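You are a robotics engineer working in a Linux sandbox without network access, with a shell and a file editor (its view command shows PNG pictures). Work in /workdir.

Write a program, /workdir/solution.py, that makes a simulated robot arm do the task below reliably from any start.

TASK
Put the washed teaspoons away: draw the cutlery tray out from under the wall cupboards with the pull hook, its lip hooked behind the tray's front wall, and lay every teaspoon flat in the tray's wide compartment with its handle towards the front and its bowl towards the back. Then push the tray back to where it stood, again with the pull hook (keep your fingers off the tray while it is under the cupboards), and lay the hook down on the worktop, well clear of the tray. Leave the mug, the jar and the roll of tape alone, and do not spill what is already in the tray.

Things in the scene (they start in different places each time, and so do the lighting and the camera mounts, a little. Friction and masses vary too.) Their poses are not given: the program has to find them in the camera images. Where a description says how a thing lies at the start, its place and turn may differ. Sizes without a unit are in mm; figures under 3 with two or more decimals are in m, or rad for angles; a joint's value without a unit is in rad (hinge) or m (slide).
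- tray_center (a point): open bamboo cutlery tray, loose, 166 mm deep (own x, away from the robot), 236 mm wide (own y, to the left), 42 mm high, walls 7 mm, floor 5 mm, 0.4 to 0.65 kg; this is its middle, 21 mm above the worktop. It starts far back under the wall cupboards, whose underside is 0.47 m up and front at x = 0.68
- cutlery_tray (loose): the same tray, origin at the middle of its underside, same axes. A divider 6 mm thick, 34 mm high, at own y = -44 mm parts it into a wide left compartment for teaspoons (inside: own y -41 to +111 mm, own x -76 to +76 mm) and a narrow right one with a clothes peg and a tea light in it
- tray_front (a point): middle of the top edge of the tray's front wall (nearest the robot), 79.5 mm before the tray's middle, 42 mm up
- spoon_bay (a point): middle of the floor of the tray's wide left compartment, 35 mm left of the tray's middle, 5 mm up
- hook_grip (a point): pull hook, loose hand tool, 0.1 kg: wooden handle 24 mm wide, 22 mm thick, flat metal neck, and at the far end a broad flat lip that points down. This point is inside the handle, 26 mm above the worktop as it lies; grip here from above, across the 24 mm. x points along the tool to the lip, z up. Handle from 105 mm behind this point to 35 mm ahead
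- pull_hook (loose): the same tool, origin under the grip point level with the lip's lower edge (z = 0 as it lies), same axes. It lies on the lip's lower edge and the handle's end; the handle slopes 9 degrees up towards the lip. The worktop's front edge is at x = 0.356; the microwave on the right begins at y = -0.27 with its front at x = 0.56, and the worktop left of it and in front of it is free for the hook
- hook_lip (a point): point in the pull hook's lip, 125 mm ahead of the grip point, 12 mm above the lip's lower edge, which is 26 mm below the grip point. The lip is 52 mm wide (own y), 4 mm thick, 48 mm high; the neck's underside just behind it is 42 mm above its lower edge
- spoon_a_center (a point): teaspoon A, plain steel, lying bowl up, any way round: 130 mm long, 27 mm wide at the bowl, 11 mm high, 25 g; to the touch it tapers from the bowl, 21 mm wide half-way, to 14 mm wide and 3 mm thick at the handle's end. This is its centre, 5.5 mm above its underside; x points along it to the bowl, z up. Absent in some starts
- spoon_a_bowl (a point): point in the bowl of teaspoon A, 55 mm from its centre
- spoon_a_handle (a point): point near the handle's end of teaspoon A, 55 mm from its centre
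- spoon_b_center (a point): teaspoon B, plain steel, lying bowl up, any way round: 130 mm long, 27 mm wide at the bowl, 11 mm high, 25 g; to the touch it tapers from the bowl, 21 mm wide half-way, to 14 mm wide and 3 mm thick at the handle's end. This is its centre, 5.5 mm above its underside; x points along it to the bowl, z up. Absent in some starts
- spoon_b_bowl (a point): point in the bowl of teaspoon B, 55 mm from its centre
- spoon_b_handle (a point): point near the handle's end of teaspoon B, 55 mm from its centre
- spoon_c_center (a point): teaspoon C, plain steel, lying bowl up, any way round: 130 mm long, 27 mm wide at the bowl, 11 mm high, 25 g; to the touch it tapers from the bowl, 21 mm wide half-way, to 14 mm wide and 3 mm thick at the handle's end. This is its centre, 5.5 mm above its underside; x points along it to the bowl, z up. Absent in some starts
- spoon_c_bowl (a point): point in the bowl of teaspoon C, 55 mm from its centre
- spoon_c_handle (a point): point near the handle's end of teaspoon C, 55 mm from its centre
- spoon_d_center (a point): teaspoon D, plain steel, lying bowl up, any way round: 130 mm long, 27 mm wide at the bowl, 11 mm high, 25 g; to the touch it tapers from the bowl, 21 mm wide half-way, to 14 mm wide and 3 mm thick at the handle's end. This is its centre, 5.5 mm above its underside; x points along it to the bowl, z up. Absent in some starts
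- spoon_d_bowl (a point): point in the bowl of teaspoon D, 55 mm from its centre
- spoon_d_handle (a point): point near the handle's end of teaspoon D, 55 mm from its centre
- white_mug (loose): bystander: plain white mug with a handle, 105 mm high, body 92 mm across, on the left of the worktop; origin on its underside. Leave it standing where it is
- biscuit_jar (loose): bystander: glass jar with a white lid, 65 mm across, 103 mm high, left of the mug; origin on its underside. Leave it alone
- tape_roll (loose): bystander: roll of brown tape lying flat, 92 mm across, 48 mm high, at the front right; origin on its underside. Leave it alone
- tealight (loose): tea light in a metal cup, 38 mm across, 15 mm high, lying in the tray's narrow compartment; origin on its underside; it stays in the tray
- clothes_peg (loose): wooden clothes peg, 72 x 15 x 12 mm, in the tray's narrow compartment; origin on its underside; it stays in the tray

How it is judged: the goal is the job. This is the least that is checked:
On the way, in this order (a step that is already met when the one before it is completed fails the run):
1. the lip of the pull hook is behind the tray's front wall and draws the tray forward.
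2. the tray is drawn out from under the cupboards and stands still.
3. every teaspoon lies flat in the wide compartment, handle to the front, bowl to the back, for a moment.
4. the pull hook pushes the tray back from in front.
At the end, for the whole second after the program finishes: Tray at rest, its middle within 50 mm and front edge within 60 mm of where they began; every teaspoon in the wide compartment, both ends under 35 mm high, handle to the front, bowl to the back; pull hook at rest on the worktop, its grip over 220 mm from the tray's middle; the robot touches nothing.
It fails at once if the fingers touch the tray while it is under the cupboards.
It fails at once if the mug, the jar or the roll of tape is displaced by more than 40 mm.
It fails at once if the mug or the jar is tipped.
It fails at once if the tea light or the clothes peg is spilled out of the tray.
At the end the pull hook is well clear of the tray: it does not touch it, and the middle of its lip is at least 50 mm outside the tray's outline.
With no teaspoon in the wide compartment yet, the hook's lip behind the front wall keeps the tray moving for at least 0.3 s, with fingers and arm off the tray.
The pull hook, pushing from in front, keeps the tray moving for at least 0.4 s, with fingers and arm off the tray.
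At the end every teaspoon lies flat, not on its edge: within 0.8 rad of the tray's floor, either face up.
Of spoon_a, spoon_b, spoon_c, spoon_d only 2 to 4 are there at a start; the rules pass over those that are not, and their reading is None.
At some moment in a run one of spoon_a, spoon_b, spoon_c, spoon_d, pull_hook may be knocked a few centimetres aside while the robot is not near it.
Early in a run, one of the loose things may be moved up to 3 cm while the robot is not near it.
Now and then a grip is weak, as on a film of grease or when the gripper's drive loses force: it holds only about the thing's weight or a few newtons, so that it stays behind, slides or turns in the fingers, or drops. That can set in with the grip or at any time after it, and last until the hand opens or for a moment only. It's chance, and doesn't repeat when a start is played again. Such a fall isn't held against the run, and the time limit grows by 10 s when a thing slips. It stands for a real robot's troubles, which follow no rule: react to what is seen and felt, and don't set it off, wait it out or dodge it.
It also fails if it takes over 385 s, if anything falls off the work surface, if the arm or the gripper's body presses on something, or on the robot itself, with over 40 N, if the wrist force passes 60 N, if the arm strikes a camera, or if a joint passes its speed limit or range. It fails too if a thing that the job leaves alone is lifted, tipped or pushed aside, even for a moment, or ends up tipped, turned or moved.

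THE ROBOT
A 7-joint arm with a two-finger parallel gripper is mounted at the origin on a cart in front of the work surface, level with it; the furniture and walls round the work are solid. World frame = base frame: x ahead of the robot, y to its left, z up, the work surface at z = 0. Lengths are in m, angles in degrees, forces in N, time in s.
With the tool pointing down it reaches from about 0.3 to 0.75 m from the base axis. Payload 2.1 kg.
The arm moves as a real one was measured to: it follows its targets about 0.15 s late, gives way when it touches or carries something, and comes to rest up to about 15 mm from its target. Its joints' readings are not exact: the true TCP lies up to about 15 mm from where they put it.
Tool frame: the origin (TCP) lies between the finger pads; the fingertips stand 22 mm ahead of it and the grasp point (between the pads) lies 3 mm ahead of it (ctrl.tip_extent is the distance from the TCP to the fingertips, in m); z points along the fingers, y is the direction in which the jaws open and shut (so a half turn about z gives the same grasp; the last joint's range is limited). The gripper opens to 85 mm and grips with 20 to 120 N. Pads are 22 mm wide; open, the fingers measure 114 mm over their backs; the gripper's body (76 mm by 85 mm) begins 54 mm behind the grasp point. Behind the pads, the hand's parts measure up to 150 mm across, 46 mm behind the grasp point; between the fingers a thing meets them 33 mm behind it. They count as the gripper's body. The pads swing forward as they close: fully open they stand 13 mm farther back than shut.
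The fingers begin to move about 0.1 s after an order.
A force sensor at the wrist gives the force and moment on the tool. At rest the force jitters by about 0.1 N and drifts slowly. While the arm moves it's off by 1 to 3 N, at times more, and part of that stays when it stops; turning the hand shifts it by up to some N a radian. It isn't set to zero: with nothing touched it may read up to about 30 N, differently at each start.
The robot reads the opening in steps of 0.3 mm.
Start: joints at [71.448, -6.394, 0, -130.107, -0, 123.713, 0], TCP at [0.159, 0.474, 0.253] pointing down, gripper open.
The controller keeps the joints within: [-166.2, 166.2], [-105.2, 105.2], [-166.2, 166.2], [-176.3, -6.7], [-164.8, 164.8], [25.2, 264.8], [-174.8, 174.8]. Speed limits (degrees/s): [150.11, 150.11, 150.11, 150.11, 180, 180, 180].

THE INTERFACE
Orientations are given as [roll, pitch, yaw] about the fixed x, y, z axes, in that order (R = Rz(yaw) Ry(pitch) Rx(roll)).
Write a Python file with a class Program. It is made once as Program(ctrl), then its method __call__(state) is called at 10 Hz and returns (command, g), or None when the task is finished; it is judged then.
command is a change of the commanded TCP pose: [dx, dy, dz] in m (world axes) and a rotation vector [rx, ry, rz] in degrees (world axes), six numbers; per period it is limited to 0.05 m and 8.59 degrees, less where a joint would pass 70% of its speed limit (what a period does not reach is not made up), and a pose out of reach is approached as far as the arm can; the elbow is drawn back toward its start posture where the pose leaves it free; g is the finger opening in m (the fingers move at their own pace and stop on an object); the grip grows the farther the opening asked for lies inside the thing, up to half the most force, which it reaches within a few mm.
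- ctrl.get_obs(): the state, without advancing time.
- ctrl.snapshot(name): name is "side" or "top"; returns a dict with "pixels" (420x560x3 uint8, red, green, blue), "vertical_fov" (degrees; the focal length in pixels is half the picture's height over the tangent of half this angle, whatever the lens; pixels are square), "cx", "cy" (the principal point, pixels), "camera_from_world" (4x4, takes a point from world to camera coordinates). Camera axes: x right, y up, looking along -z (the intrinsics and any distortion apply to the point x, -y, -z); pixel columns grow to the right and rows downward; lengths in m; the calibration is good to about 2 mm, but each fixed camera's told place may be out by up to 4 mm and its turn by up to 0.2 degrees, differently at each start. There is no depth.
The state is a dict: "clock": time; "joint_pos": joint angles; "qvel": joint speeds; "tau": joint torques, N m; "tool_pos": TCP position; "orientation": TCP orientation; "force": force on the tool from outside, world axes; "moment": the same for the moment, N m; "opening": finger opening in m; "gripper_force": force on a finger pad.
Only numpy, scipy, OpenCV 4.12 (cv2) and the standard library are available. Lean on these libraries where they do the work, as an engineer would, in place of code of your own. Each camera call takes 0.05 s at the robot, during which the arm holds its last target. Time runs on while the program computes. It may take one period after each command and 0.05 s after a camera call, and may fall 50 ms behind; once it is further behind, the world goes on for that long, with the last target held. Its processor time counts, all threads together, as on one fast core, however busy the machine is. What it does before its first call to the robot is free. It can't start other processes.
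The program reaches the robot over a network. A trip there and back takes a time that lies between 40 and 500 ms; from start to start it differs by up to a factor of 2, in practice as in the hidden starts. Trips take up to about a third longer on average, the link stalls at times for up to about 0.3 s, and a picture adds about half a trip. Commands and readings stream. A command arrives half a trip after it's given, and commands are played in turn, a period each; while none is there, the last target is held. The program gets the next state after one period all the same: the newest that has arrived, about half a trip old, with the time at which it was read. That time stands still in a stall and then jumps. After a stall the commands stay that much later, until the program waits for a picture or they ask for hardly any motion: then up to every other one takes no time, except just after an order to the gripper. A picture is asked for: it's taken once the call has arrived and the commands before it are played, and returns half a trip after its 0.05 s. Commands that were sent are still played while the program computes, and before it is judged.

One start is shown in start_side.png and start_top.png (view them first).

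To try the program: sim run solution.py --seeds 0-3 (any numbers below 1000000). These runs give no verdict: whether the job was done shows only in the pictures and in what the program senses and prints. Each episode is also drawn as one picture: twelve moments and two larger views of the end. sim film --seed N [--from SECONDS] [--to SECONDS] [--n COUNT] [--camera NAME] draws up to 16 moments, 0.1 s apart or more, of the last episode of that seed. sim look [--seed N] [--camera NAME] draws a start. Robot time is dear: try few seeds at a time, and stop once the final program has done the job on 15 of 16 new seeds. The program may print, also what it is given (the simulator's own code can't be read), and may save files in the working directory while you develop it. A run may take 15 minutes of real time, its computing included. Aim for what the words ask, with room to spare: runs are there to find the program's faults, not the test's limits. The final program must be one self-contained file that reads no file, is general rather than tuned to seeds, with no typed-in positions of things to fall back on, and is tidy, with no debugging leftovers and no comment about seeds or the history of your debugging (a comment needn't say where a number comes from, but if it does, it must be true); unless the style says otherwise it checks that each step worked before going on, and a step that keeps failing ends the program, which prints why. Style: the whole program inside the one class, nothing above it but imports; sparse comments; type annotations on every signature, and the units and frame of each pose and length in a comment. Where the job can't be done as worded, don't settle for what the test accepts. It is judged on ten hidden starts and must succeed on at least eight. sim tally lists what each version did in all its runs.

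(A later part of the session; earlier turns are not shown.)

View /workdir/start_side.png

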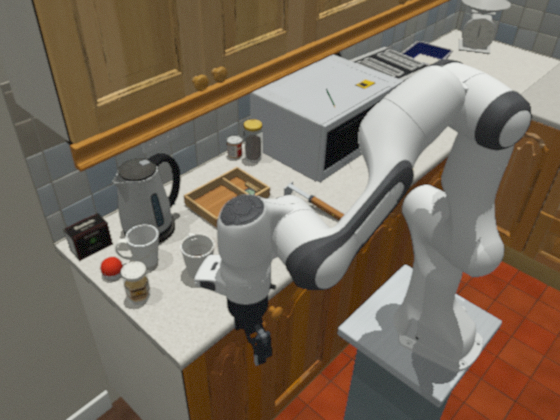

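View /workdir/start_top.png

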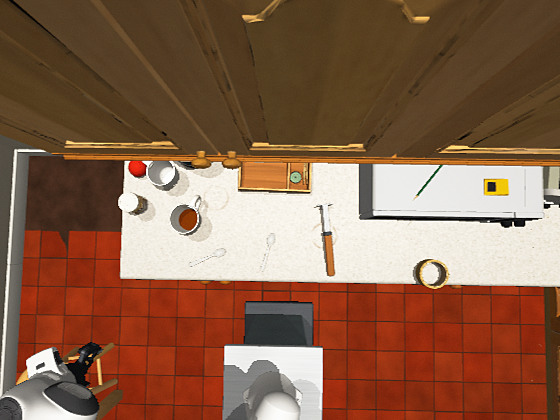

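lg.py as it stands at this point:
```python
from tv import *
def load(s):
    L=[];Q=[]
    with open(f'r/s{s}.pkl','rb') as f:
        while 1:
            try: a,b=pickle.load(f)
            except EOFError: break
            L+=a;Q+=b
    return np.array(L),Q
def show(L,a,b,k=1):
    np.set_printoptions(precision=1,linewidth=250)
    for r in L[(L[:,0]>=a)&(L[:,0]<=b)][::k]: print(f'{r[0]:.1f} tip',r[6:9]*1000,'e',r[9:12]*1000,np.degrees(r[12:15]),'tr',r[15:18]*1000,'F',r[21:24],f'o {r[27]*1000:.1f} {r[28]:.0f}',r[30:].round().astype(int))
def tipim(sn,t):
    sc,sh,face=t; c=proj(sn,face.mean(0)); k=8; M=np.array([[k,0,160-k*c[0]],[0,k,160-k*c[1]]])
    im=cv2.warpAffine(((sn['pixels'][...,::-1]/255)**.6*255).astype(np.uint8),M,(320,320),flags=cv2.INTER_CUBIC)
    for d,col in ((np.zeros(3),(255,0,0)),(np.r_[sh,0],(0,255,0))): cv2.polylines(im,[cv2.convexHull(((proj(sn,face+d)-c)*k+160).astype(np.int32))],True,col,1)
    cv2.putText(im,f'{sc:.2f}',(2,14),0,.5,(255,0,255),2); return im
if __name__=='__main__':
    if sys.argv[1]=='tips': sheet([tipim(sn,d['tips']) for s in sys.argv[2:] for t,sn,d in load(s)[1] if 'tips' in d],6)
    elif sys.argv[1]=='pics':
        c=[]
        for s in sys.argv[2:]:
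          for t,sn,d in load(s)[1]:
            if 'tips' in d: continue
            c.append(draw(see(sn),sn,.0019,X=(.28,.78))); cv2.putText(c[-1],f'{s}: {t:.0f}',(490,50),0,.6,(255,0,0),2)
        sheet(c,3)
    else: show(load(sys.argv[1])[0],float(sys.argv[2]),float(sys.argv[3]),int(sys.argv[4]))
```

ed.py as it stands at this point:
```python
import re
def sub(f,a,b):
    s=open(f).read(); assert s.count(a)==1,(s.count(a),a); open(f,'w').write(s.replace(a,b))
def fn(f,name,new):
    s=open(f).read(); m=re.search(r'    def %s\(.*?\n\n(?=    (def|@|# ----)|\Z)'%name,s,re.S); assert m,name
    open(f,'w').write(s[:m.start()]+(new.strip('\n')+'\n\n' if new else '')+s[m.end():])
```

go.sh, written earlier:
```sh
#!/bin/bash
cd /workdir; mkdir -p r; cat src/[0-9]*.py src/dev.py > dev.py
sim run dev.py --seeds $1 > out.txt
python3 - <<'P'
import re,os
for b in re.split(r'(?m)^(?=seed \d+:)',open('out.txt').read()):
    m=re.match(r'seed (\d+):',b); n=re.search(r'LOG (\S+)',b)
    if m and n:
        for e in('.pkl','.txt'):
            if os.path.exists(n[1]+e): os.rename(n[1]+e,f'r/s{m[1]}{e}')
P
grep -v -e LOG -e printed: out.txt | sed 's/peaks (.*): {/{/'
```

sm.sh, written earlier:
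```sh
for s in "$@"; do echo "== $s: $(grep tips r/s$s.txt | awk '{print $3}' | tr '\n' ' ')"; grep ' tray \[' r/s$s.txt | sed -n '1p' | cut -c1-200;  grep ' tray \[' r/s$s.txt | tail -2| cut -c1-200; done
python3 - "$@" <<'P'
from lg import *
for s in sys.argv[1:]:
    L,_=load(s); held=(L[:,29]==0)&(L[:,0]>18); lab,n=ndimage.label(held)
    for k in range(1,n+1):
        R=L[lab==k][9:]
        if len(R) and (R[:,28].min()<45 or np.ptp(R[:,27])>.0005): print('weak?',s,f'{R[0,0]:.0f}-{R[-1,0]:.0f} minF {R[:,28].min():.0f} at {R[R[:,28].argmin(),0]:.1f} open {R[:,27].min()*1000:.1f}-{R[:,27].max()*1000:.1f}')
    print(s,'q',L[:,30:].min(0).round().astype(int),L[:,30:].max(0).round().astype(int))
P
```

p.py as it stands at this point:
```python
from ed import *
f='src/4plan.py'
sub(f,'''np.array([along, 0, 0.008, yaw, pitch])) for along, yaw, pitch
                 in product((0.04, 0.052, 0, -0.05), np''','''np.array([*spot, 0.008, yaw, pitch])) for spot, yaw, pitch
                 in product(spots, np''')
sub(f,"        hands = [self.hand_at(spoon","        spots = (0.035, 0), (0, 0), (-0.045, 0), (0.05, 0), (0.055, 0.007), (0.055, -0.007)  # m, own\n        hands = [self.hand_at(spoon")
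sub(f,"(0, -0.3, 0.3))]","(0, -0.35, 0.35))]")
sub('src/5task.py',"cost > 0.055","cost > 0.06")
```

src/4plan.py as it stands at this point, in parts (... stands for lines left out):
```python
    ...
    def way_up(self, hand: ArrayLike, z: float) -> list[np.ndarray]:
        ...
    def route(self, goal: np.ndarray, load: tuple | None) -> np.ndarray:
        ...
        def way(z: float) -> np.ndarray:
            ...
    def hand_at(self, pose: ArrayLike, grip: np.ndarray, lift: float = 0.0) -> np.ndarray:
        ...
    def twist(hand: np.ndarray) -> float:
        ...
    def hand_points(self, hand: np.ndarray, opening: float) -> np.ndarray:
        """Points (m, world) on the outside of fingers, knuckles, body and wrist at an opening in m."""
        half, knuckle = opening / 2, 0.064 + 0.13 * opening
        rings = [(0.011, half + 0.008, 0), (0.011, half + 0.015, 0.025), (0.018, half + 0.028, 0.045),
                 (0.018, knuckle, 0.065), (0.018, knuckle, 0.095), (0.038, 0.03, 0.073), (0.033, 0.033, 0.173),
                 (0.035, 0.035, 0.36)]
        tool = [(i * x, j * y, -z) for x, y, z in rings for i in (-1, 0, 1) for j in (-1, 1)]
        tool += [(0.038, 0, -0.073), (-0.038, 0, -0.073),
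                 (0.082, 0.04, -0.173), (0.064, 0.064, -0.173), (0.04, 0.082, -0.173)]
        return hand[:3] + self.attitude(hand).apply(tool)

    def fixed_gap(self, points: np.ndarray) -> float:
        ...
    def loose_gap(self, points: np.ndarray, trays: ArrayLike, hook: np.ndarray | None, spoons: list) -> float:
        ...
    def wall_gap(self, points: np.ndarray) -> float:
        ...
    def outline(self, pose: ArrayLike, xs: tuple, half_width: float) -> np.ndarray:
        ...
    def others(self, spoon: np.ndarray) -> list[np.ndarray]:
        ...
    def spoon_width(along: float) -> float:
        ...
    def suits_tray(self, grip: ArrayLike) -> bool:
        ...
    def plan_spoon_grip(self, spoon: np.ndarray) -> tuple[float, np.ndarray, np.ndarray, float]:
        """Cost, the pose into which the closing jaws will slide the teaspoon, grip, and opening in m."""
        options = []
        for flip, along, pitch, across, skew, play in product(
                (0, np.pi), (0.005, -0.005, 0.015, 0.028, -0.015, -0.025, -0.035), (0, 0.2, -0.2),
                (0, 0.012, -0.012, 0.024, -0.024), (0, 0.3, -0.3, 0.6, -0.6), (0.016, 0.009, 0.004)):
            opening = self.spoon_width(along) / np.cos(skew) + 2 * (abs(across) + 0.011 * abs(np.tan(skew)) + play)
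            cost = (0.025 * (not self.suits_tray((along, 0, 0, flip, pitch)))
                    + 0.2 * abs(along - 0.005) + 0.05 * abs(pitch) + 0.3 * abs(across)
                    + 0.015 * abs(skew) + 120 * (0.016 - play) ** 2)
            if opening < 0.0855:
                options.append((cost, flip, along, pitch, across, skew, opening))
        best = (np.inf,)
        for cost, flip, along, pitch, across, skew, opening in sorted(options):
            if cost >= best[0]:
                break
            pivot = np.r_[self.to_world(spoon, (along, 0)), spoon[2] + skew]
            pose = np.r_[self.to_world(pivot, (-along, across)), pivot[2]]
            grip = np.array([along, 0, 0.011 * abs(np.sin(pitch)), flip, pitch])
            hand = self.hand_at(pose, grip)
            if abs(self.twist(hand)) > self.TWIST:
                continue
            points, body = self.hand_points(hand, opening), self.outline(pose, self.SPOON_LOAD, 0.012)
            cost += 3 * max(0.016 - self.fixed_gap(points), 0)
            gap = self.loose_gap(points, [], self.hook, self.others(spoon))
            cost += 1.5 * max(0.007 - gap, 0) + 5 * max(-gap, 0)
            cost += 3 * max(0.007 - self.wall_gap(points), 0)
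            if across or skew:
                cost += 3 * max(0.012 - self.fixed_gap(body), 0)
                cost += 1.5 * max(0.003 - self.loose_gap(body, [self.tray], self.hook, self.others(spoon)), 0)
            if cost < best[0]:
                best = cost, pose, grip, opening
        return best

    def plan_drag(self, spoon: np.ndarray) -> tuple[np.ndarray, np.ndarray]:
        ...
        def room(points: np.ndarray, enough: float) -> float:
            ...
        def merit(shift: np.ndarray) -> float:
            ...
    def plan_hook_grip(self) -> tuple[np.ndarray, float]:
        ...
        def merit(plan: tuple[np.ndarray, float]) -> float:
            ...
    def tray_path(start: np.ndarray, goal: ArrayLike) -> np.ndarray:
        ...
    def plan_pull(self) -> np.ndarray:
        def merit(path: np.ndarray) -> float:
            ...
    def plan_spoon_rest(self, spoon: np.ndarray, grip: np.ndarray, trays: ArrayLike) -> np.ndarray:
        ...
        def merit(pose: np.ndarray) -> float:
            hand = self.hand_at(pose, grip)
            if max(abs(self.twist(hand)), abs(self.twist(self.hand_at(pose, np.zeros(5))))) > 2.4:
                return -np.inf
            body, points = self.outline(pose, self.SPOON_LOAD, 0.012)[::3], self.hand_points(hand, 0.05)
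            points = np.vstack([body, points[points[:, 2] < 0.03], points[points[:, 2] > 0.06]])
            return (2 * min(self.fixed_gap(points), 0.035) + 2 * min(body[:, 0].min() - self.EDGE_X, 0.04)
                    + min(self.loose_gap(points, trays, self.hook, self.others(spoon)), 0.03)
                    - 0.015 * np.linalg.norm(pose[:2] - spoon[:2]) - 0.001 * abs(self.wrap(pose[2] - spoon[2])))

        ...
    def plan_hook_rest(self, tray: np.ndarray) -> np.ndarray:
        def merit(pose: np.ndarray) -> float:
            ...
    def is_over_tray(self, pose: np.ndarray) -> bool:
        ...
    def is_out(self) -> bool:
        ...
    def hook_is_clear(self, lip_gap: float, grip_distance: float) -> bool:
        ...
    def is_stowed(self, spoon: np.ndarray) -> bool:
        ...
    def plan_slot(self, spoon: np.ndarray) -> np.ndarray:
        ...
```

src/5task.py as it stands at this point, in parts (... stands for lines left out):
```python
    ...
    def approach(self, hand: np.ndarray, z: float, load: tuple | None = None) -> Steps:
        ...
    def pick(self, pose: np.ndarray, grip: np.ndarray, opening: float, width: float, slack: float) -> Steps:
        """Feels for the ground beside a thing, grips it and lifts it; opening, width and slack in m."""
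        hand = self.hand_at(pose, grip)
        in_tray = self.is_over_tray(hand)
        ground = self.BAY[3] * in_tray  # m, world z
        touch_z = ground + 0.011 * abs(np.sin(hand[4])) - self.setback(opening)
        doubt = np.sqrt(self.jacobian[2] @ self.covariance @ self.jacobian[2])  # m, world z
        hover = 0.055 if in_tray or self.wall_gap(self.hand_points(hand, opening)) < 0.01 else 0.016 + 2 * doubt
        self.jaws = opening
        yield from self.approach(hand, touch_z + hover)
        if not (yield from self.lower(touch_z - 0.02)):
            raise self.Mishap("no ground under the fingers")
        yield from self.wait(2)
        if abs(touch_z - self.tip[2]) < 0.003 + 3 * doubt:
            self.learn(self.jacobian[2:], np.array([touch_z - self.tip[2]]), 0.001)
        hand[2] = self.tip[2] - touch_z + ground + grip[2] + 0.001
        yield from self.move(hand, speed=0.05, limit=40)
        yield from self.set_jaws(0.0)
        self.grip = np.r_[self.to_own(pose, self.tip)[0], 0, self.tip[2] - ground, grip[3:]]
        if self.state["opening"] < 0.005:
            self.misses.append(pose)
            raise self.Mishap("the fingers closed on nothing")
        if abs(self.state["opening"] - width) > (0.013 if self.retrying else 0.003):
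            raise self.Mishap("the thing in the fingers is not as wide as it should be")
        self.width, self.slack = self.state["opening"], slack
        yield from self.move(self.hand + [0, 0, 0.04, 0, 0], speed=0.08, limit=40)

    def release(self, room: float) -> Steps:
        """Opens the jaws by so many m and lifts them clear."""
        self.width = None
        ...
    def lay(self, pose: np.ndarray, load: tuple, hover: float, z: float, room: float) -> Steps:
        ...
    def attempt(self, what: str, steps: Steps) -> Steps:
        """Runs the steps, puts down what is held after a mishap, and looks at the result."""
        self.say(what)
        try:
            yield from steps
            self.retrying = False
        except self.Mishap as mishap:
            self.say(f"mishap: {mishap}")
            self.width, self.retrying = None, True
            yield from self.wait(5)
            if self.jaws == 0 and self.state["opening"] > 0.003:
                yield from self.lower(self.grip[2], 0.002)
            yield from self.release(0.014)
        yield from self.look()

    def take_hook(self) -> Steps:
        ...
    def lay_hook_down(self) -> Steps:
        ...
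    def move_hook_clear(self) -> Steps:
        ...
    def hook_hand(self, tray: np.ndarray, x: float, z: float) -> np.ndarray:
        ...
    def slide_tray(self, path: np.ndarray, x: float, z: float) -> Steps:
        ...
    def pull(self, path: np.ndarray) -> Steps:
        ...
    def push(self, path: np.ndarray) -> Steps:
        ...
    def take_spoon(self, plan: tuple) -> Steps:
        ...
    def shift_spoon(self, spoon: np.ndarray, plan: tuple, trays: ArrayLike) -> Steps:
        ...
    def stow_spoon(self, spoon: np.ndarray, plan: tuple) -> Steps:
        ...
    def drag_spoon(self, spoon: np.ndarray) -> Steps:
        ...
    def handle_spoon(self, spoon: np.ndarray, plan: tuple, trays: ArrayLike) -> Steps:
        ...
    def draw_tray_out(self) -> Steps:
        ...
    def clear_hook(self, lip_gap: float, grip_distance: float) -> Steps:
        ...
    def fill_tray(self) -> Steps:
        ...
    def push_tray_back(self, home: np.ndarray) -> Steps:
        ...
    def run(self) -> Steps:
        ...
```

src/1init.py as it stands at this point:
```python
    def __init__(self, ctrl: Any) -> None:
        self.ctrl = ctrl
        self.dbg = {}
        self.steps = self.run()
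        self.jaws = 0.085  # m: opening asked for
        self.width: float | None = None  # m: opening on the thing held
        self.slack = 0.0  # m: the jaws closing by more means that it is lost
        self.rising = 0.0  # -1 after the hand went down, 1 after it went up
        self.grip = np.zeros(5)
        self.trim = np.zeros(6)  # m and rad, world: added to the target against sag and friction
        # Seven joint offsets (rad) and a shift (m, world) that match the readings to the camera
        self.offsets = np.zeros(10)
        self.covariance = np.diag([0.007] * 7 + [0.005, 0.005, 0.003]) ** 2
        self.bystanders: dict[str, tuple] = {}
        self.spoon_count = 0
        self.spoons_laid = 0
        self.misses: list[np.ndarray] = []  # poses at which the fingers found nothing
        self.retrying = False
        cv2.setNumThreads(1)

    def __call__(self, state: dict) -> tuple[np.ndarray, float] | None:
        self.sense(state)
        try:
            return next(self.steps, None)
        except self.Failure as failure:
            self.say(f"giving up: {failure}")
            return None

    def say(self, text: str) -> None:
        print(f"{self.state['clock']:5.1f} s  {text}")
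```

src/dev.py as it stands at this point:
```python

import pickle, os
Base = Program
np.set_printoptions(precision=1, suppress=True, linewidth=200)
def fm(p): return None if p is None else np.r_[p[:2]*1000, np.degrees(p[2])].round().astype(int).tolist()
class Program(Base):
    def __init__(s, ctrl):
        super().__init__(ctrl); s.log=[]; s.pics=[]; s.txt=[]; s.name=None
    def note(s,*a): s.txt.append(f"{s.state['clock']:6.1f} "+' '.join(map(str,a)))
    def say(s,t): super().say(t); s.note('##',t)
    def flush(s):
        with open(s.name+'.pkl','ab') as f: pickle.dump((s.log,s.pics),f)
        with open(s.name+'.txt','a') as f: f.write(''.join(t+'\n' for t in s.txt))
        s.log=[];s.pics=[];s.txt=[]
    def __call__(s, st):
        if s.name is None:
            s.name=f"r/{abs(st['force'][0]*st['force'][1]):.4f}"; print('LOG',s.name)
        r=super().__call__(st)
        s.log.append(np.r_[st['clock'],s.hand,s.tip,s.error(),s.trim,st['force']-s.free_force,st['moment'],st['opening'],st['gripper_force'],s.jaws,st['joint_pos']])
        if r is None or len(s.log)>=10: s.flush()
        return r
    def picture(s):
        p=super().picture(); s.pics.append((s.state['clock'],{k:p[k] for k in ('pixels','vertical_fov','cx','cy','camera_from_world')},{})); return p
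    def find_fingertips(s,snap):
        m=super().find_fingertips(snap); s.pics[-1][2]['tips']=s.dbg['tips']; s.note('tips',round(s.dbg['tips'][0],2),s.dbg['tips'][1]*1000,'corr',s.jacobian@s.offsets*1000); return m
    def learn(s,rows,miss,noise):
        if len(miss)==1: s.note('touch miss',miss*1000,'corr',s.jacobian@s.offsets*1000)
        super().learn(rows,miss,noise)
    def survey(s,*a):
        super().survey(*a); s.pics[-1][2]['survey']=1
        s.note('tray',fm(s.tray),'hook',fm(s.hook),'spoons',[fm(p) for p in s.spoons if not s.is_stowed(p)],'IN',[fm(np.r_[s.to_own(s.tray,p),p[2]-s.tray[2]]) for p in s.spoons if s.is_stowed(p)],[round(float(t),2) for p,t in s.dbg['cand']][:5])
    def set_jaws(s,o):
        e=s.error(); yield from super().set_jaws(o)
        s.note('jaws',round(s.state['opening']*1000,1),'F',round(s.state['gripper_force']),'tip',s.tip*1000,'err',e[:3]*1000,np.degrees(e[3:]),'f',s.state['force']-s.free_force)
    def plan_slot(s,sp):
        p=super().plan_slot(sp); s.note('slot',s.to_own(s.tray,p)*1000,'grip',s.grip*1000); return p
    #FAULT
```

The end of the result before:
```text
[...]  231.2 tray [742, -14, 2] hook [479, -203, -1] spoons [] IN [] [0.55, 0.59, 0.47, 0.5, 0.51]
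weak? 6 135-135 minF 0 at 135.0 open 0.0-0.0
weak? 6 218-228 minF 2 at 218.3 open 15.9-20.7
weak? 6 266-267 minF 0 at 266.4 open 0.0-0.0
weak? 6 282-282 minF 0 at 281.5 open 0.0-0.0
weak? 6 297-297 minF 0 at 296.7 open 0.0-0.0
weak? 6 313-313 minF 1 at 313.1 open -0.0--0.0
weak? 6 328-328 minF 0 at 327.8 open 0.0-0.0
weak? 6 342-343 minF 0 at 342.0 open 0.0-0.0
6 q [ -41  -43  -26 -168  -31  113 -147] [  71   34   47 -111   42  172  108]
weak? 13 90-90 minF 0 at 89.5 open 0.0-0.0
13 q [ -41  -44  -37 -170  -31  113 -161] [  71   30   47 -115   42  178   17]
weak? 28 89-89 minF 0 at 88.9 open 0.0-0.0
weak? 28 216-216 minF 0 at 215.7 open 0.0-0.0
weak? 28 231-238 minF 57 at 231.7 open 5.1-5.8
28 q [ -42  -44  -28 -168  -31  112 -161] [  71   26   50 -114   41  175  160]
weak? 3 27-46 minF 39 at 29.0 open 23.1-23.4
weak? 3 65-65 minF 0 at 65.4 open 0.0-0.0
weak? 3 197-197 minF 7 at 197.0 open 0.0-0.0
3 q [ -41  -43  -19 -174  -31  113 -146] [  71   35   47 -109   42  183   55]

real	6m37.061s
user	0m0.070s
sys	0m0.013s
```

```bash
cd /workdir; python3 lg.py pics 6; mv m.png m2.png; python3 lg.py pics 28 3 | true;  awk '$1>58' r/s6.txt | grep -v -e touch -e '##' | cut -c1-170 | sed 's/ err .* f / f /' | head -62; python3 lg.py 13 158.5 163 3
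```

View /workdir/m2.png

```text
  66.5 jaws 23.4 F 59 tip [474.5 -85.8   5.4] f [-0.5  0.2  0.3]
  85.3 jaws 51.5 F 0 tip [ 496.5 -191.3   29.3] f [ 0.8  0.3 -2.3]
  89.0 tray [602, 10, 0] hook [516, -194, -10] spoons [[473, 390, 19], [414, 49, 92], [431, -321, 53], [449, 199, 91]] IN [] [1.44, 1.46, 1.54, 1.3]
  98.8 jaws 23.4 F 59 tip [ 521.3 -196.4    5.9] f [ 0.2  0.5 -0.1]
 118.1 jaws 53.2 F 0 tip [ 498.1 -192.4    5.7] f [-0.2  0.2  1. ]
 121.9 tray [583, 10, -1] hook [491, -192, -8] spoons [[473, 389, 20], [414, 49, 92], [431, -321, 53], [449, 198, 92]] IN [] [1.42, 1.44, 1.51, 1.27]
 131.2 jaws 19.0 F 58 tip [477.3 390.8   1. ] f [-0.   0.   0.7]
 132.4 slot [-0. -8.] grip [4.9 0.  1.  0.  0. ]
 135.9 jaws 13.9 F 0 tip [555.9  18.2  78. ] f [ 0.2 -0.7  0.2]
 138.7 tray [583, 10, -1] hook [491, -192, -8] spoons [[414, 49, 92], [447, 199, 92], [431, -321, 53], [462, 81, 118]] IN [] [1.36, 1.45, 1.51, 1.13]
 147.9 jaws 18.6 F 59 tip [417.2  54.5  -0. ] f [ 0.9 -0.1  0.2]
 149.1 slot [ 0. -8.] grip [ 5.7  0.  -0.   0.   0. ]
 157.6 jaws 27.8 F 0 tip [615.3   1.6  37.4] f [ 0.3 -0.3  0.4]
 160.8 tray [583, 10, -1] hook [491, -192, -8] spoons [[431, -320, 53], [447, 199, 92], [462, 81, 118]] IN [[2, -10, -4]] [1.28, 1.52, 1.45, 1.14]
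 170.4 jaws 19.0 F 60 tip [ 435.2 -318.1    0.2] f [ 0.1 -0.3  3.4]
 171.5 slot [ 0.  20.7] grip [4.7 0.  0.2 0.  0. ]
 181.5 jaws 28.1 F 0 tip [588.4  30.6  10.7] f [ 0.1 -0.3  0.6]
 185.0 tray [583, 10, -1] hook [491, -192, -8] spoons [[447, 199, 92], [462, 81, 118]] IN [[-1, 20, 0], [2, -13, -4]] [1.29, 1.27, 1.44, 1.15]
 194.3 jaws 18.6 F 59 tip [449.9 205.6   0.1] f [ 0.4 -0.4  1.2]
 195.5 slot [-0.  49.3] grip [6.3 0.  0.1 0.  0. ]
 205.3 jaws 27.8 F 0 tip [590.4  59.1  10.9] f [-0.1  0.2  0.1]
 208.7 tray [583, 10, -1] hook [491, -192, -8] spoons [[462, 81, 118]] IN [[2, -13, -5], [2, 49, -1], [-2, 17, -3]] [1.23, 1.27, 1.26, 1.19]
 218.6 jaws 15.9 F 60 tip [477.   78.7   4.9] f [ 1.3 -0.8  4.1]
 219.8 slot [-0. 78.] grip [-5.2  0.   4.9  0.   0. ]
 229.2 jaws 25.1 F 0 tip [585.2  88.1  19.5] f [-0.  -0.2  7. ]
 232.6 tray [464, 43, -2] hook [491, -192, -8] spoons [[518, 7, -94], [488, 4, -97]] IN [] [1.16, 1.22, 0.31, 0.68, 0.53]
 244.8 jaws 15.3 F 58 tip [491.4  28.9   5. ] f [-0.1  0.3 -0.1]
 246.0 slot [-0. -8.] grip [-24.8   0.   -0.    0.    0. ]
 252.3 jaws 24.4 F 0 tip [439.3  36.2  32.1] f [0.1 0.2 0.4]
 255.0 tray [463, 43, -3] hook [491, -192, -8] spoons [[518, 6, -95], [483, 43, -170]] IN [] [1.08, 0.79, 0.68, 0.68, 0.68]
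 266.5 jaws 0.0 F 1 tip [519.3  10.8  15.5] f [0.5 0.  2.1]
 267.8 jaws 13.9 F 0 tip [519.2  10.6  15.9] f [-0.2  0.3  0.8]
 271.5 tray [464, 43, -2] hook [491, -192, -8] spoons [[525, 6, -95]] IN [] [1.04, 0.77, 0.68, 0.63, 0.67]
 281.6 jaws 0.0 F 0 tip [528.5  30.5  25.5] f [0.3 0.1 0.4]
 282.9 jaws 13.9 F 0 tip [528.5  30.5  25.5] f [0.4 0.  0.4]
 286.5 tray [464, 43, -3] hook [491, -192, -8] spoons [[525, 7, -94]] IN [] [1.04, 0.77, 0.68, 0.67, 0.66]
 296.7 jaws 0.0 F 0 tip [528.8  30.3  25.8] f [ 0.3 -0.2  0. ]
 298.0 jaws 13.9 F 0 tip [528.8  30.3  25.8] f [ 0.1 -0.2 -0. ]
 301.6 tray [464, 43, -2] hook [491, -192, -8] spoons [[525, 6, -95], [485, 45, -166]] IN [] [1.04, 0.78, 0.68, 0.66, 0.65]
 312.9 jaws -0.0 F 1 tip [528.1  21.4  14.8] f [0.5 0.1 2. ]
 314.2 jaws 13.9 F 1 tip [528.5  21.4  15.3] f [0.4 0.1 1.1]
 317.9 tray [463, 43, -2] hook [491, -192, -8] spoons [[516, 7, -103]] IN [] [1.13, 0.71, 0.67, 0.66, 0.68]
 327.8 jaws 0.0 F 0 tip [524.6  41.2  30. ] f [-0.   0.   0.2]
 329.1 jaws 13.9 F 0 tip [524.6  41.1  30. ] f [-0.2 -0.1  0.1]
 332.7 tray [464, 43, -2] hook [491, -192, -8] spoons [[513, 7, -106], [527, 48, 27]] IN [] [1.08, 0.89, 0.68, 0.56, 0.62]
 342.2 jaws 0.0 F 0 tip [531.5  50.9  38.9] f [0.  0.2 0.1]
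 343.5 jaws 13.9 F 0 tip [531.4  51.   38.9] f [ 0.1  0.1 -0. ]
 346.5 tray [468, 41, -4] hook [491, -192, -8] spoons [[515, 3, -107], [587, 68, 23]] IN [] [1.07, 0.83, 0.58, 0.45, 0.96]
 357.4 jaws 6.1 F 62 tip [594.6  67.9  11.3] f [-1.4 -0.8  2.9]
 358.6 slot [-0. -8.] grip [ 6.6  0.  11.3  0.   0. ]
 367.0 jaws 15.3 F 0 tip [480.6  32.9  25.6] f [-0.1 -0.1  6.6]
 370.0 tray [474, -83, -3] hook None spoons [[591, 91, 35], [441, -59, -118], [430, -36, 66], [396, -60, -118]] IN [] [1.24, 1.04, 1.03, 0.81, 0.68]
 372.7 jaws 29.2 F 0 tip [300.1 115.4 150.5] f [-0.1  0.  -0.1]
 374.3 tray [474, -83, -3] hook None spoons [[591, 91, 35], [441, -59, -118], [430, -36, 67], [396, -59, -118]] IN [] [1.25, 1.04, 1.03, 0.82, 0.7]
 377.1 jaws 43.1 F 0 tip [299.4 117.5 150.7] f [0.  0.1 0.1]
 378.7 tray [474, -83, -3] hook None spoons [[591, 91, 35], [441, -59, -118], [430, -36, 66], [398, -54, -120]] IN [] [1.25, 1.03, 1.03, 0.81, 0.68]
 381.4 jaws 57.0 F 0 tip [298.8 119.5 151. ] f [ 0.1 -0.3 -0. ]
 382.9 tray [474, -83, -4] hook None spoons [[591, 91, 35], [441, -59, -118], [430, -36, 66], [398, -52, -121]] IN [] [1.24, 1.04, 1.03, 0.81, 0.81]
 385.5 jaws 70.9 F 0 tip [298.7 119.5 151.2] f [0.  0.1 0. ]
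 387.1 tray [474, -83, -3] hook None spoons [[591, 91, 35], [441, -59, -118], [430, -36, 67], [398, -53, -120]] IN [] [1.25, 1.03, 1.03, 0.81, 0.7]
158.5 tip [354.   29.   27.1] e [25.4 -2.2  0.2] [-0.   0.2  0.4] tr [ 0.1 -0.2  3.1] F [-0.3 -0.2  0.2] o 23.4 59 [ -15   -3   20 -169    1  172    7]
158.8 tip [361.3  29.4  30.3] e [33.1 -4.2 -3.4] [-0.1  0.7  0.8] tr [ 0.1 -0.8  2.4] F [-0.4 -0.4 -0. ] o 23.4 59 [ -15   -3   20 -168    1  172    7]
159.1 tip [376.4  27.1  31.6] e [32.8 -3.3 -5.4] [-0.2  0.9  0.5] tr [ 0.1 -1.4  0.6] F [-1.8 -0.2 -0.3] o 23.4 59 [ -14   -1   18 -166   -1  172    8]
159.4 tip [391.7  25.8  31.2] e [32.5 -3.2 -5.6] [-0.3  0.7  0.4] tr [ 0.1 -1.9 -1.3] F [-1.8 -0.3 -0. ] o 23.4 59 [ -14    1   16 -164   -3  172    8]
159.7 tip [410.7  24.1  30. ] e [28.5 -2.4 -5.2] [-0.4  0.7  0.2] tr [ 0.1 -2.3 -3.1] F [-0.8  0.   0.6] o 29.8 0 [ -13    3   14 -160   -6  171    9]
160.0 tip [426.7  22.9  28. ] e [27.4 -2.  -3.9] [-0.4  0.6  0. ] tr [ 0.1 -2.6 -4.7] F [-0.7 -0.1  0.4] o 29.8 0 [ -11    6   12 -158   -7  171   10]
160.3 tip [439.5  21.8  28.6] e [29.6 -1.4 -5.2] [-0.1  0.3 -0.2] tr [ 0.1 -2.8 -6.3] F [-4.5  0.   8.1] o 22.0 59 [ -10    7   10 -155   -8  170   10]
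160.6 tip [455.2  20.5  30.1] e [28.9 -0.5 -7.5] [ 0.1  0.1 -0.3] tr [ 0.1 -3.  -8.6] F [-5.7  0.2 12.4] o 22.0 60 [  -8    8    9 -153   -8  169   10]
160.9 tip [468.8  19.9  31.3] e [30.2 -0.1 -9.3] [ 0.2 -0.  -0.3] tr [  0.1  -3.  -11.6] F [-6.9  0.  16.3] o 22.0 60 [  -7    9    7 -150   -8  168   10]
161.2 tip [484.5  19.   32.4] e [0. 0. 0.] [ 0.3  0.2 -0.3] tr [  0.1  -3.  -14. ] F [-8.1 -0.1 20.6] o 22.0 61 [  -6   11    6 -148   -8  167   10]
161.5 tip [502.8  18.5  32.8] e [-18.4   0.5  -0.4] [ 0.3  0.9 -0.2] tr [  0.1  -3.  -14. ] F [-6.1  0.2 23.4] o 22.0 61 [  -5   13    5 -145   -8  167   10]
161.8 tip [513.2  18.2  32.6] e [-28.7   0.9   0. ] [ 0.4  1.2 -0.1] tr [ -3.2  -2.9 -14. ] F [ 4.4  0.5 18.5] o 22.0 61 [  -4   14    5 -143   -8  167   10]
162.1 tip [506.9  16.3  32.7] e [-22.4   2.8  -0.1] [ 0.5  1.  -0. ] tr [ -3.2  -2.9 -14. ] F [ 3.4  0.5 16.8] o 22.0 60 [  -4   13    4 -144   -8  167   10]
162.3 tip [506.3  16.1  32.7] e [-21.9   2.9  -0. ] [0.5 0.9 0. ] tr [ -3.2  -2.9 -14. ] F [ 4.5  0.5 11.5] o 22.4 43 [  -4   13    4 -144   -8  167   10]
162.7 tip [485.1  15.5  16.6] e [-0.7  3.5 16.7] [ 0.5 -1.5  0.3] tr [ -3.2  -2.9 -14. ] F [-0.1 -0.1  0.7] o 35.9 0 [  -3   14    3 -146   -8  167   10]
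```

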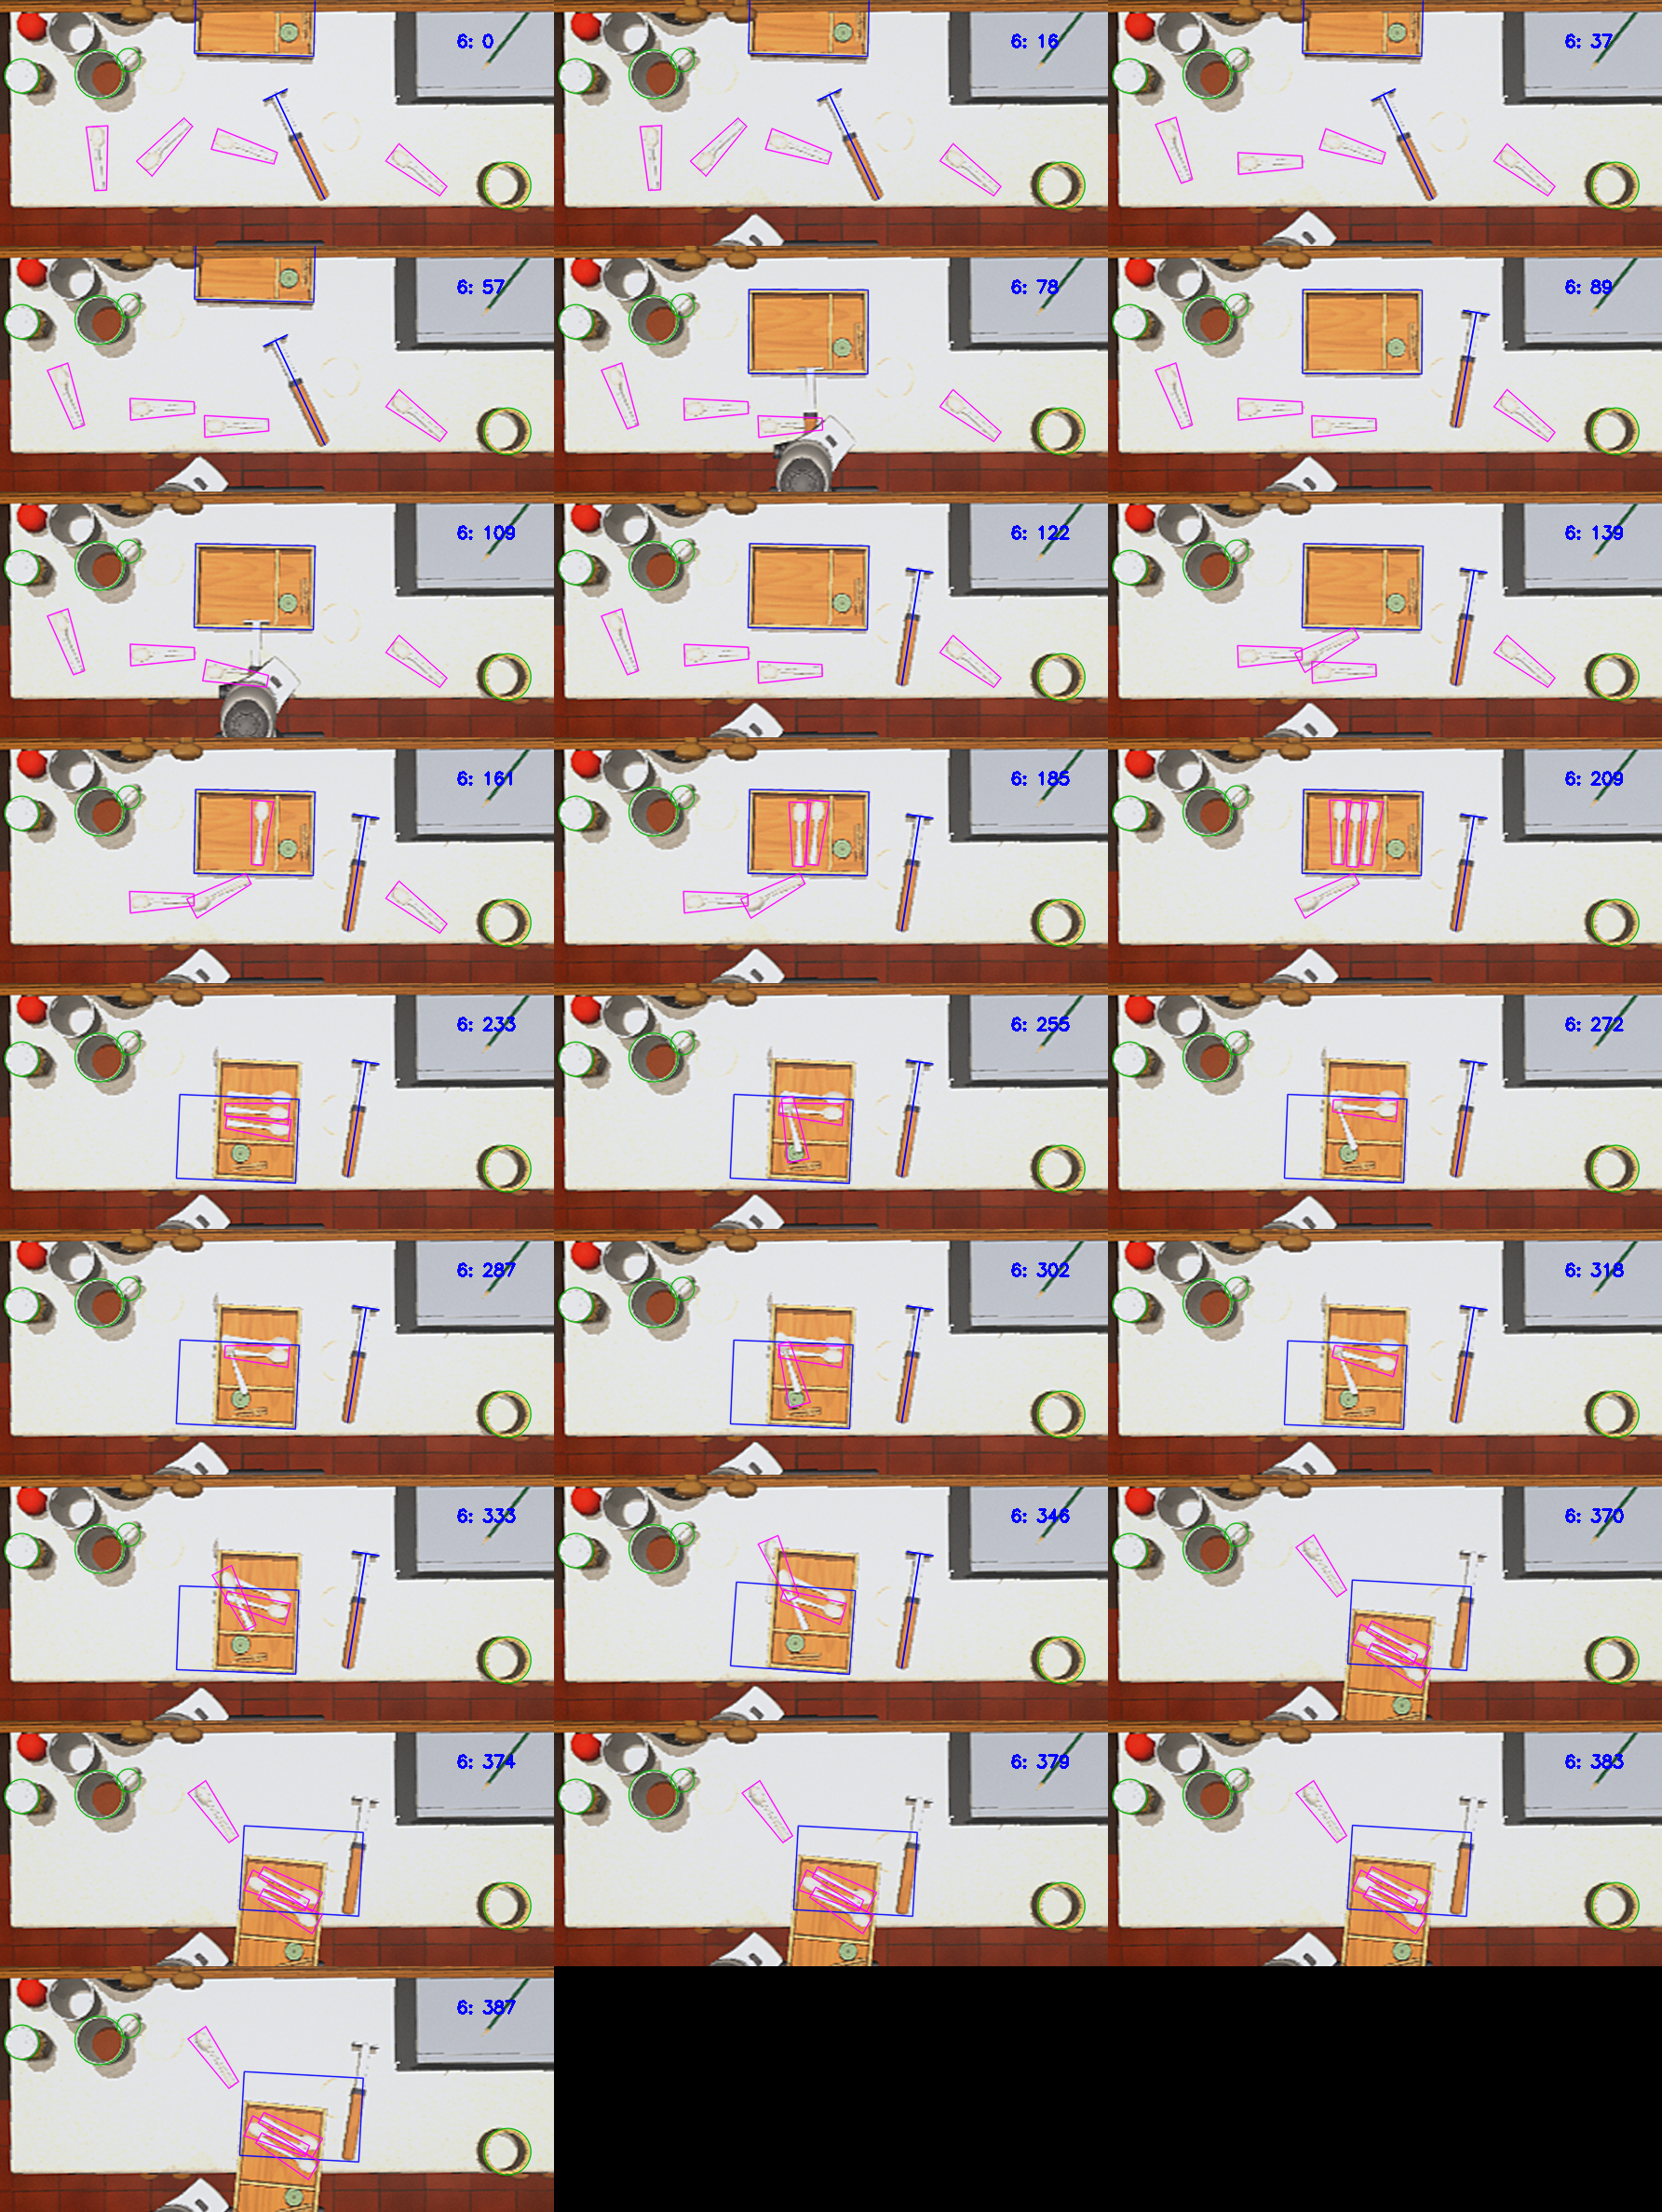

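```bash
cd /workdir; cat > p.py <<'E'
from ed import *
import re
f='src/4plan.py'
sub(f,"        tool += [(0.038, 0, -0.073)","        tool += [(x, y, 0) for x in (-0.011, 0.011) for y in np.linspace(-half, half, 15)]\n        tool += [(0.038, 0, -0.073)")
sub(f,"Points (m, world) on the outside of fingers, knuckles, body and wrist at an opening in m.","Points (m, world) round fingers, knuckles, body and wrist, and between the jaws, at an opening in m.")
sub(f,"cost += 3 * max(0.007 - self.wall_gap(points), 0)","gap = self.wall_gap(points)\n            cost += 3 * max(0.007 - gap, 0) + 0.1 * (gap < 0.002)")
sub(f,"                    - 0.015 * np.linalg.norm(pose[:2] - spoon[:2])","                    - 0.006 * (abs(pose[1] - self.tray[1]) < 0.12)  # where the hook will pass\n                    - 0.015 * np.linalg.norm(pose[:2] - spoon[:2])")
f='src/5task.py'
sub(f,'''speed=0.08, limit=40)
''','''speed=0.08, limit=40)
        yield from self.wait(3)
        if self.free_force[2] - self.state["force"][2] > 4:
            raise self.Mishap("the thing in the fingers is too heavy")
''')
sub(f,"grip[2] + 0.001\n","grip[2] + 0.0015\n")
sub(f,'''            yield from self.release(0.014)
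        yield from self.look()''','''            yield from self.release(0.014 if self.jaws == 0 else 0)
        yield from self.look(-1 if self.retrying else 1)''')
for f in ('src/1init.py','src/2see.py','src/3move.py'):
    s=open(f).read(); open(f,'w').write(re.sub(r'(?m)^.*self\.dbg.*\n','',s))
sub('src/1init.py','''        cv2.setNumThreads(1)
''','''        self.tray: np.ndarray  # pose, as last seen
        self.hook: np.ndarray | None = None  # pose, as last seen
        self.spoons: list[np.ndarray] = []  # poses, as last seen
        self.hand: np.ndarray  # the hand asked for
        cv2.setNumThreads(1)
''')
f='src/dev.py'
sub(f,"s.pics[-1][2]['tips']=s.dbg['tips']; s.note('tips',round(s.dbg['tips'][0],2),s.dbg['tips'][1]*1000,","s.pics[-1][2]['tips']=1; s.note('tips',m is not None,None if m is None else m*1000,")
sub(f,",[round(float(t),2) for p,t in s.dbg['cand']][:5])",",'B',[round(v*1000) for b in list(s.bystanders.values())[:3] for v in b[:2]])")
E
python3 p.py; cat src/[0-9]*.py > solution.py; awk 'length>120{print FILENAME": "FNR": "length}' solution.py; wc -l solution.py
python3 -c "
from lg import *
for s in (98,77,36,114,29,42,12,16,33):
    Q=load(s)[1]; a,b=see(Q[0][1]).bystanders,see(Q[-1][1]).bystanders; print(s,[np.round(np.subtract(a[k][:2],b[k][:2])*1000).tolist() for k in a])"
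./go.sh 6,7,19,22 src/fault.py| grep -v drawn; bash sm.sh 6 7 19 22
```

```text
solution.py: 943: 122
995 solution.py
98 [[18.0, -3.0], [0.0, 0.0], [0.0, 0.0], [12.0, -21.0]]
77 [[0.0, 0.0], [0.0, 0.0], [0.0, 0.0], [0.0, 0.0]]
36 [[0.0, 0.0], [0.0, 0.0], [0.0, 0.0], [0.0, 0.0]]
114 [[0.0, 0.0], [0.0, 0.0], [0.0, 0.0], [0.0, 0.0]]
29 [[0.0, 0.0], [0.0, 0.0], [0.0, 0.0], [0.0, 0.0]]
42 [[0.0, 0.0], [0.0, 0.0], [0.0, 0.0], [0.0, 0.0]]
12 [[0.0, 0.0], [-3.0, 3.0], [0.0, 0.0], [0.0, 0.0]]
16 [[-3.0, -3.0], [0.0, 0.0], [0.0, 0.0], [0.0, 6.0]]
33 [[0.0, 0.0], [0.0, 0.0], [0.0, 0.0], [0.0, 0.0]]
seed 6: ran (312.82 s, 23.05 s of it while the program computed)
  {'wrist_N': 16.34, 'joint_speed': 0.57}
     17.7 s  moving a teaspoon on the worktop
     39.3 s  moving a teaspoon on the worktop
     62.2 s  drawing the tray out
     77.3 s  INJECT pulldrop
     94.6 s  drawing the tray out
    126.5 s  laying a teaspoon in the tray
    135.8 s  INJECT spoondrop
    138.0 s  mishap: it slipped from the fingers
    143.7 s  laying a teaspoon in the tray
    152.7 s  INJECT rim
    166.2 s  laying a teaspoon in the tray
    194.1 s  laying a teaspoon in the tray
    221.3 s  sliding a teaspoon into the open
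    240.2 s  sliding a teaspoon into the open
    260.2 s  laying a teaspoon in the tray
    268.4 s  mishap: the fingers closed on nothing
    278.1 s  sliding a teaspoon into the open
    294.6 s  sliding a teaspoon into the open
    311.3 s  giving up: a teaspoon is missing
seed 7: ran (258.46 s, 9.72 s of it while the program computed)
  {'wrist_N': 19.02, 'joint_speed': 0.47}
     18.2 s  moving a teaspoon on the worktop
     40.4 s  drawing the tray out
     56.3 s  INJECT pulldrop
     74.5 s  drawing the tray out
    107.6 s  laying a teaspoon in the tray
    116.7 s  INJECT spoondrop
    119.2 s  mishap: it slipped from the fingers
    125.2 s  laying a teaspoon in the tray
    136.5 s  INJECT rim
    149.8 s  laying a teaspoon in the tray
    172.3 s  laying a teaspoon in the tray
    195.9 s  laying a teaspoon in the tray
    220.9 s  pushing the tray back
    256.8 s  done
seed 19: ran (280.18 s, 11.61 s of it while the program computed)
  {'wrist_N': 18.21, 'joint_speed': 0.53}
     18.2 s  moving a teaspoon on the worktop
     38.8 s  moving a teaspoon on the worktop
     61.0 s  drawing the tray out
     77.1 s  INJECT pulldrop
     94.8 s  drawing the tray out
    126.2 s  laying a teaspoon in the tray
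    137.1 s  INJECT spoondrop
    139.5 s  mishap: it slipped from the fingers
    145.0 s  laying a teaspoon in the tray
    154.9 s  INJECT rim
    168.3 s  laying a teaspoon in the tray
    193.0 s  laying a teaspoon in the tray
    217.3 s  laying a teaspoon in the tray
    243.3 s  pushing the tray back
    278.6 s  done
seed 22: ran (344.72 s, 14.55 s of it while the program computed)
  {'wrist_N': 19.26, 'joint_speed': 0.48}
     18.0 s  moving a teaspoon on the worktop
     40.7 s  drawing the tray out
     56.0 s  INJECT pulldrop
     72.9 s  drawing the tray out
    107.0 s  laying a teaspoon in the tray
    117.1 s  INJECT spoondrop
    119.3 s  mishap: it slipped from the fingers
    124.6 s  laying a teaspoon in the tray
    134.2 s  INJECT rim
    147.4 s  laying a teaspoon in the tray
    172.0 s  laying a teaspoon in the tray
    195.6 s  laying a teaspoon in the tray
    220.4 s  pushing the tray back
    257.3 s  moving the hook clear of the tray
    278.8 s  moving the hook clear of the tray
    299.7 s  moving the hook clear of the tray
    321.1 s  moving the hook clear of the tray
    343.2 s  giving up: the hook could not be laid down clear of the tray
4 run
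== 6: True True True True 
   0.0 tray [746, 9, -1] hook [471, -85, 26] spoons [[484, 190, 137], [431, -320, 53], [478, 30, 72], [458, 327, 3]] IN [] B [618, 300, 615, 447, 405, -489]
 293.3 tray [583, 8, -2] hook [491, -192, -8] spoons [[493, -205, -45]] IN [[2, 49, -2], [4, -11, -2], [0, 14, 0]] B [621, 303, 615, 447, 405, -489]
 309.8 tray [583, 8, -2] hook [464, -169, -12] spoons [] IN [[2, 49, -1], [4, -11, -2], [0, 14, 0]] B [621, 303, 615, 447, 405, -489]
== 7: True True True True 
   0.0 tray [779, 4, -4] hook [533, -147, 13] spoons [[475, -364, 12], [437, 151, 67], [453, 2, -15], [510, 400, -157]] IN [] B [597, 267, 603, 441, 399, -486]
 219.3 tray [578, 12, -3] hook [491, -193, -8] spoons [] IN [[1, 18, -6], [1, 49, -1], [2, 77, 1], [4, -13, 0]] B [597, 267, 603, 441, 399, -489]
 255.2 tray [784, 4, -3] hook [492, -182, 1] spoons [] IN [] B [597, 267, 603, 441, 399, -489]
== 19: True True True True 
   0.0 tray [755, 38, -6] hook [493, -91, 18] spoons [[484, 351, 169], [498, -393, 105], [462, 137, -38], [458, 24, 118]] IN [] B [594, 279, 594, 432, 393, -513]
 241.8 tray [587, 47, 0] hook [491, -143, -10] spoons [] IN [[5, -14, 1], [-5, 74, 6], [4, 44, 2], [-4, 18, 2]] B [594, 279, 594, 432, 393, -513]
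 277.1 tray [760, 37, -6] hook [491, -183, 1] spoons [] IN [] B [594, 279, 594, 432, 393, -513]
== 22: True True True True 
   0.0 tray [736, -58, 2] hook [490, -169, 17] spoons [[454, 38, -50], [441, 336, 148], [460, 203, 72], [483, -349, -173]] IN [] B [591, 273, 624, 441, 399, -480]
 319.4 tray [738, -65, 1] hook [479, -181, -1] spoons [] IN [] B [591, 273, 624, 441, 399, -480]
 341.5 tray [738, -65, 1] hook [476, -181, -1] spoons [] IN [] B [591, 273, 624, 441, 399, -480]
weak? 6 138-138 minF 0 at 138.4 open 0.0-0.0
weak? 6 223-259 minF 0 at 223.4 open 0.0-0.0
weak? 6 268-269 minF 0 at 268.3 open 0.0-0.0
weak? 6 280-311 minF 0 at 280.1 open 0.0-0.0
6 q [ -61  -43  -33 -170  -37  113 -147] [  71   35   47 -111   42  187   63]
weak? 7 119-120 minF 0 at 119.3 open 0.0-0.0
7 q [ -41  -44  -23 -169  -31  112 -163] [  71   37   47 -105   41  172   21]
weak? 19 69-79 minF 10 at 70.2 open 23.1-23.7
weak? 19 103-120 minF 36 at 104.0 open 23.1-23.4
weak? 19 140-140 minF 0 at 139.8 open 0.0-0.0
weak? 19 227-238 minF 14 at 226.8 open 19.7-22.4
19 q [ -42  -44  -33 -168  -32  112 -153] [  71   35   57 -111   41  174  119]
weak? 22 120-120 minF 0 at 119.7 open 0.0-0.0
22 q [ -43  -43  -35 -169  -31  113 -147] [  71   35   48 -109   42  173  135]
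```

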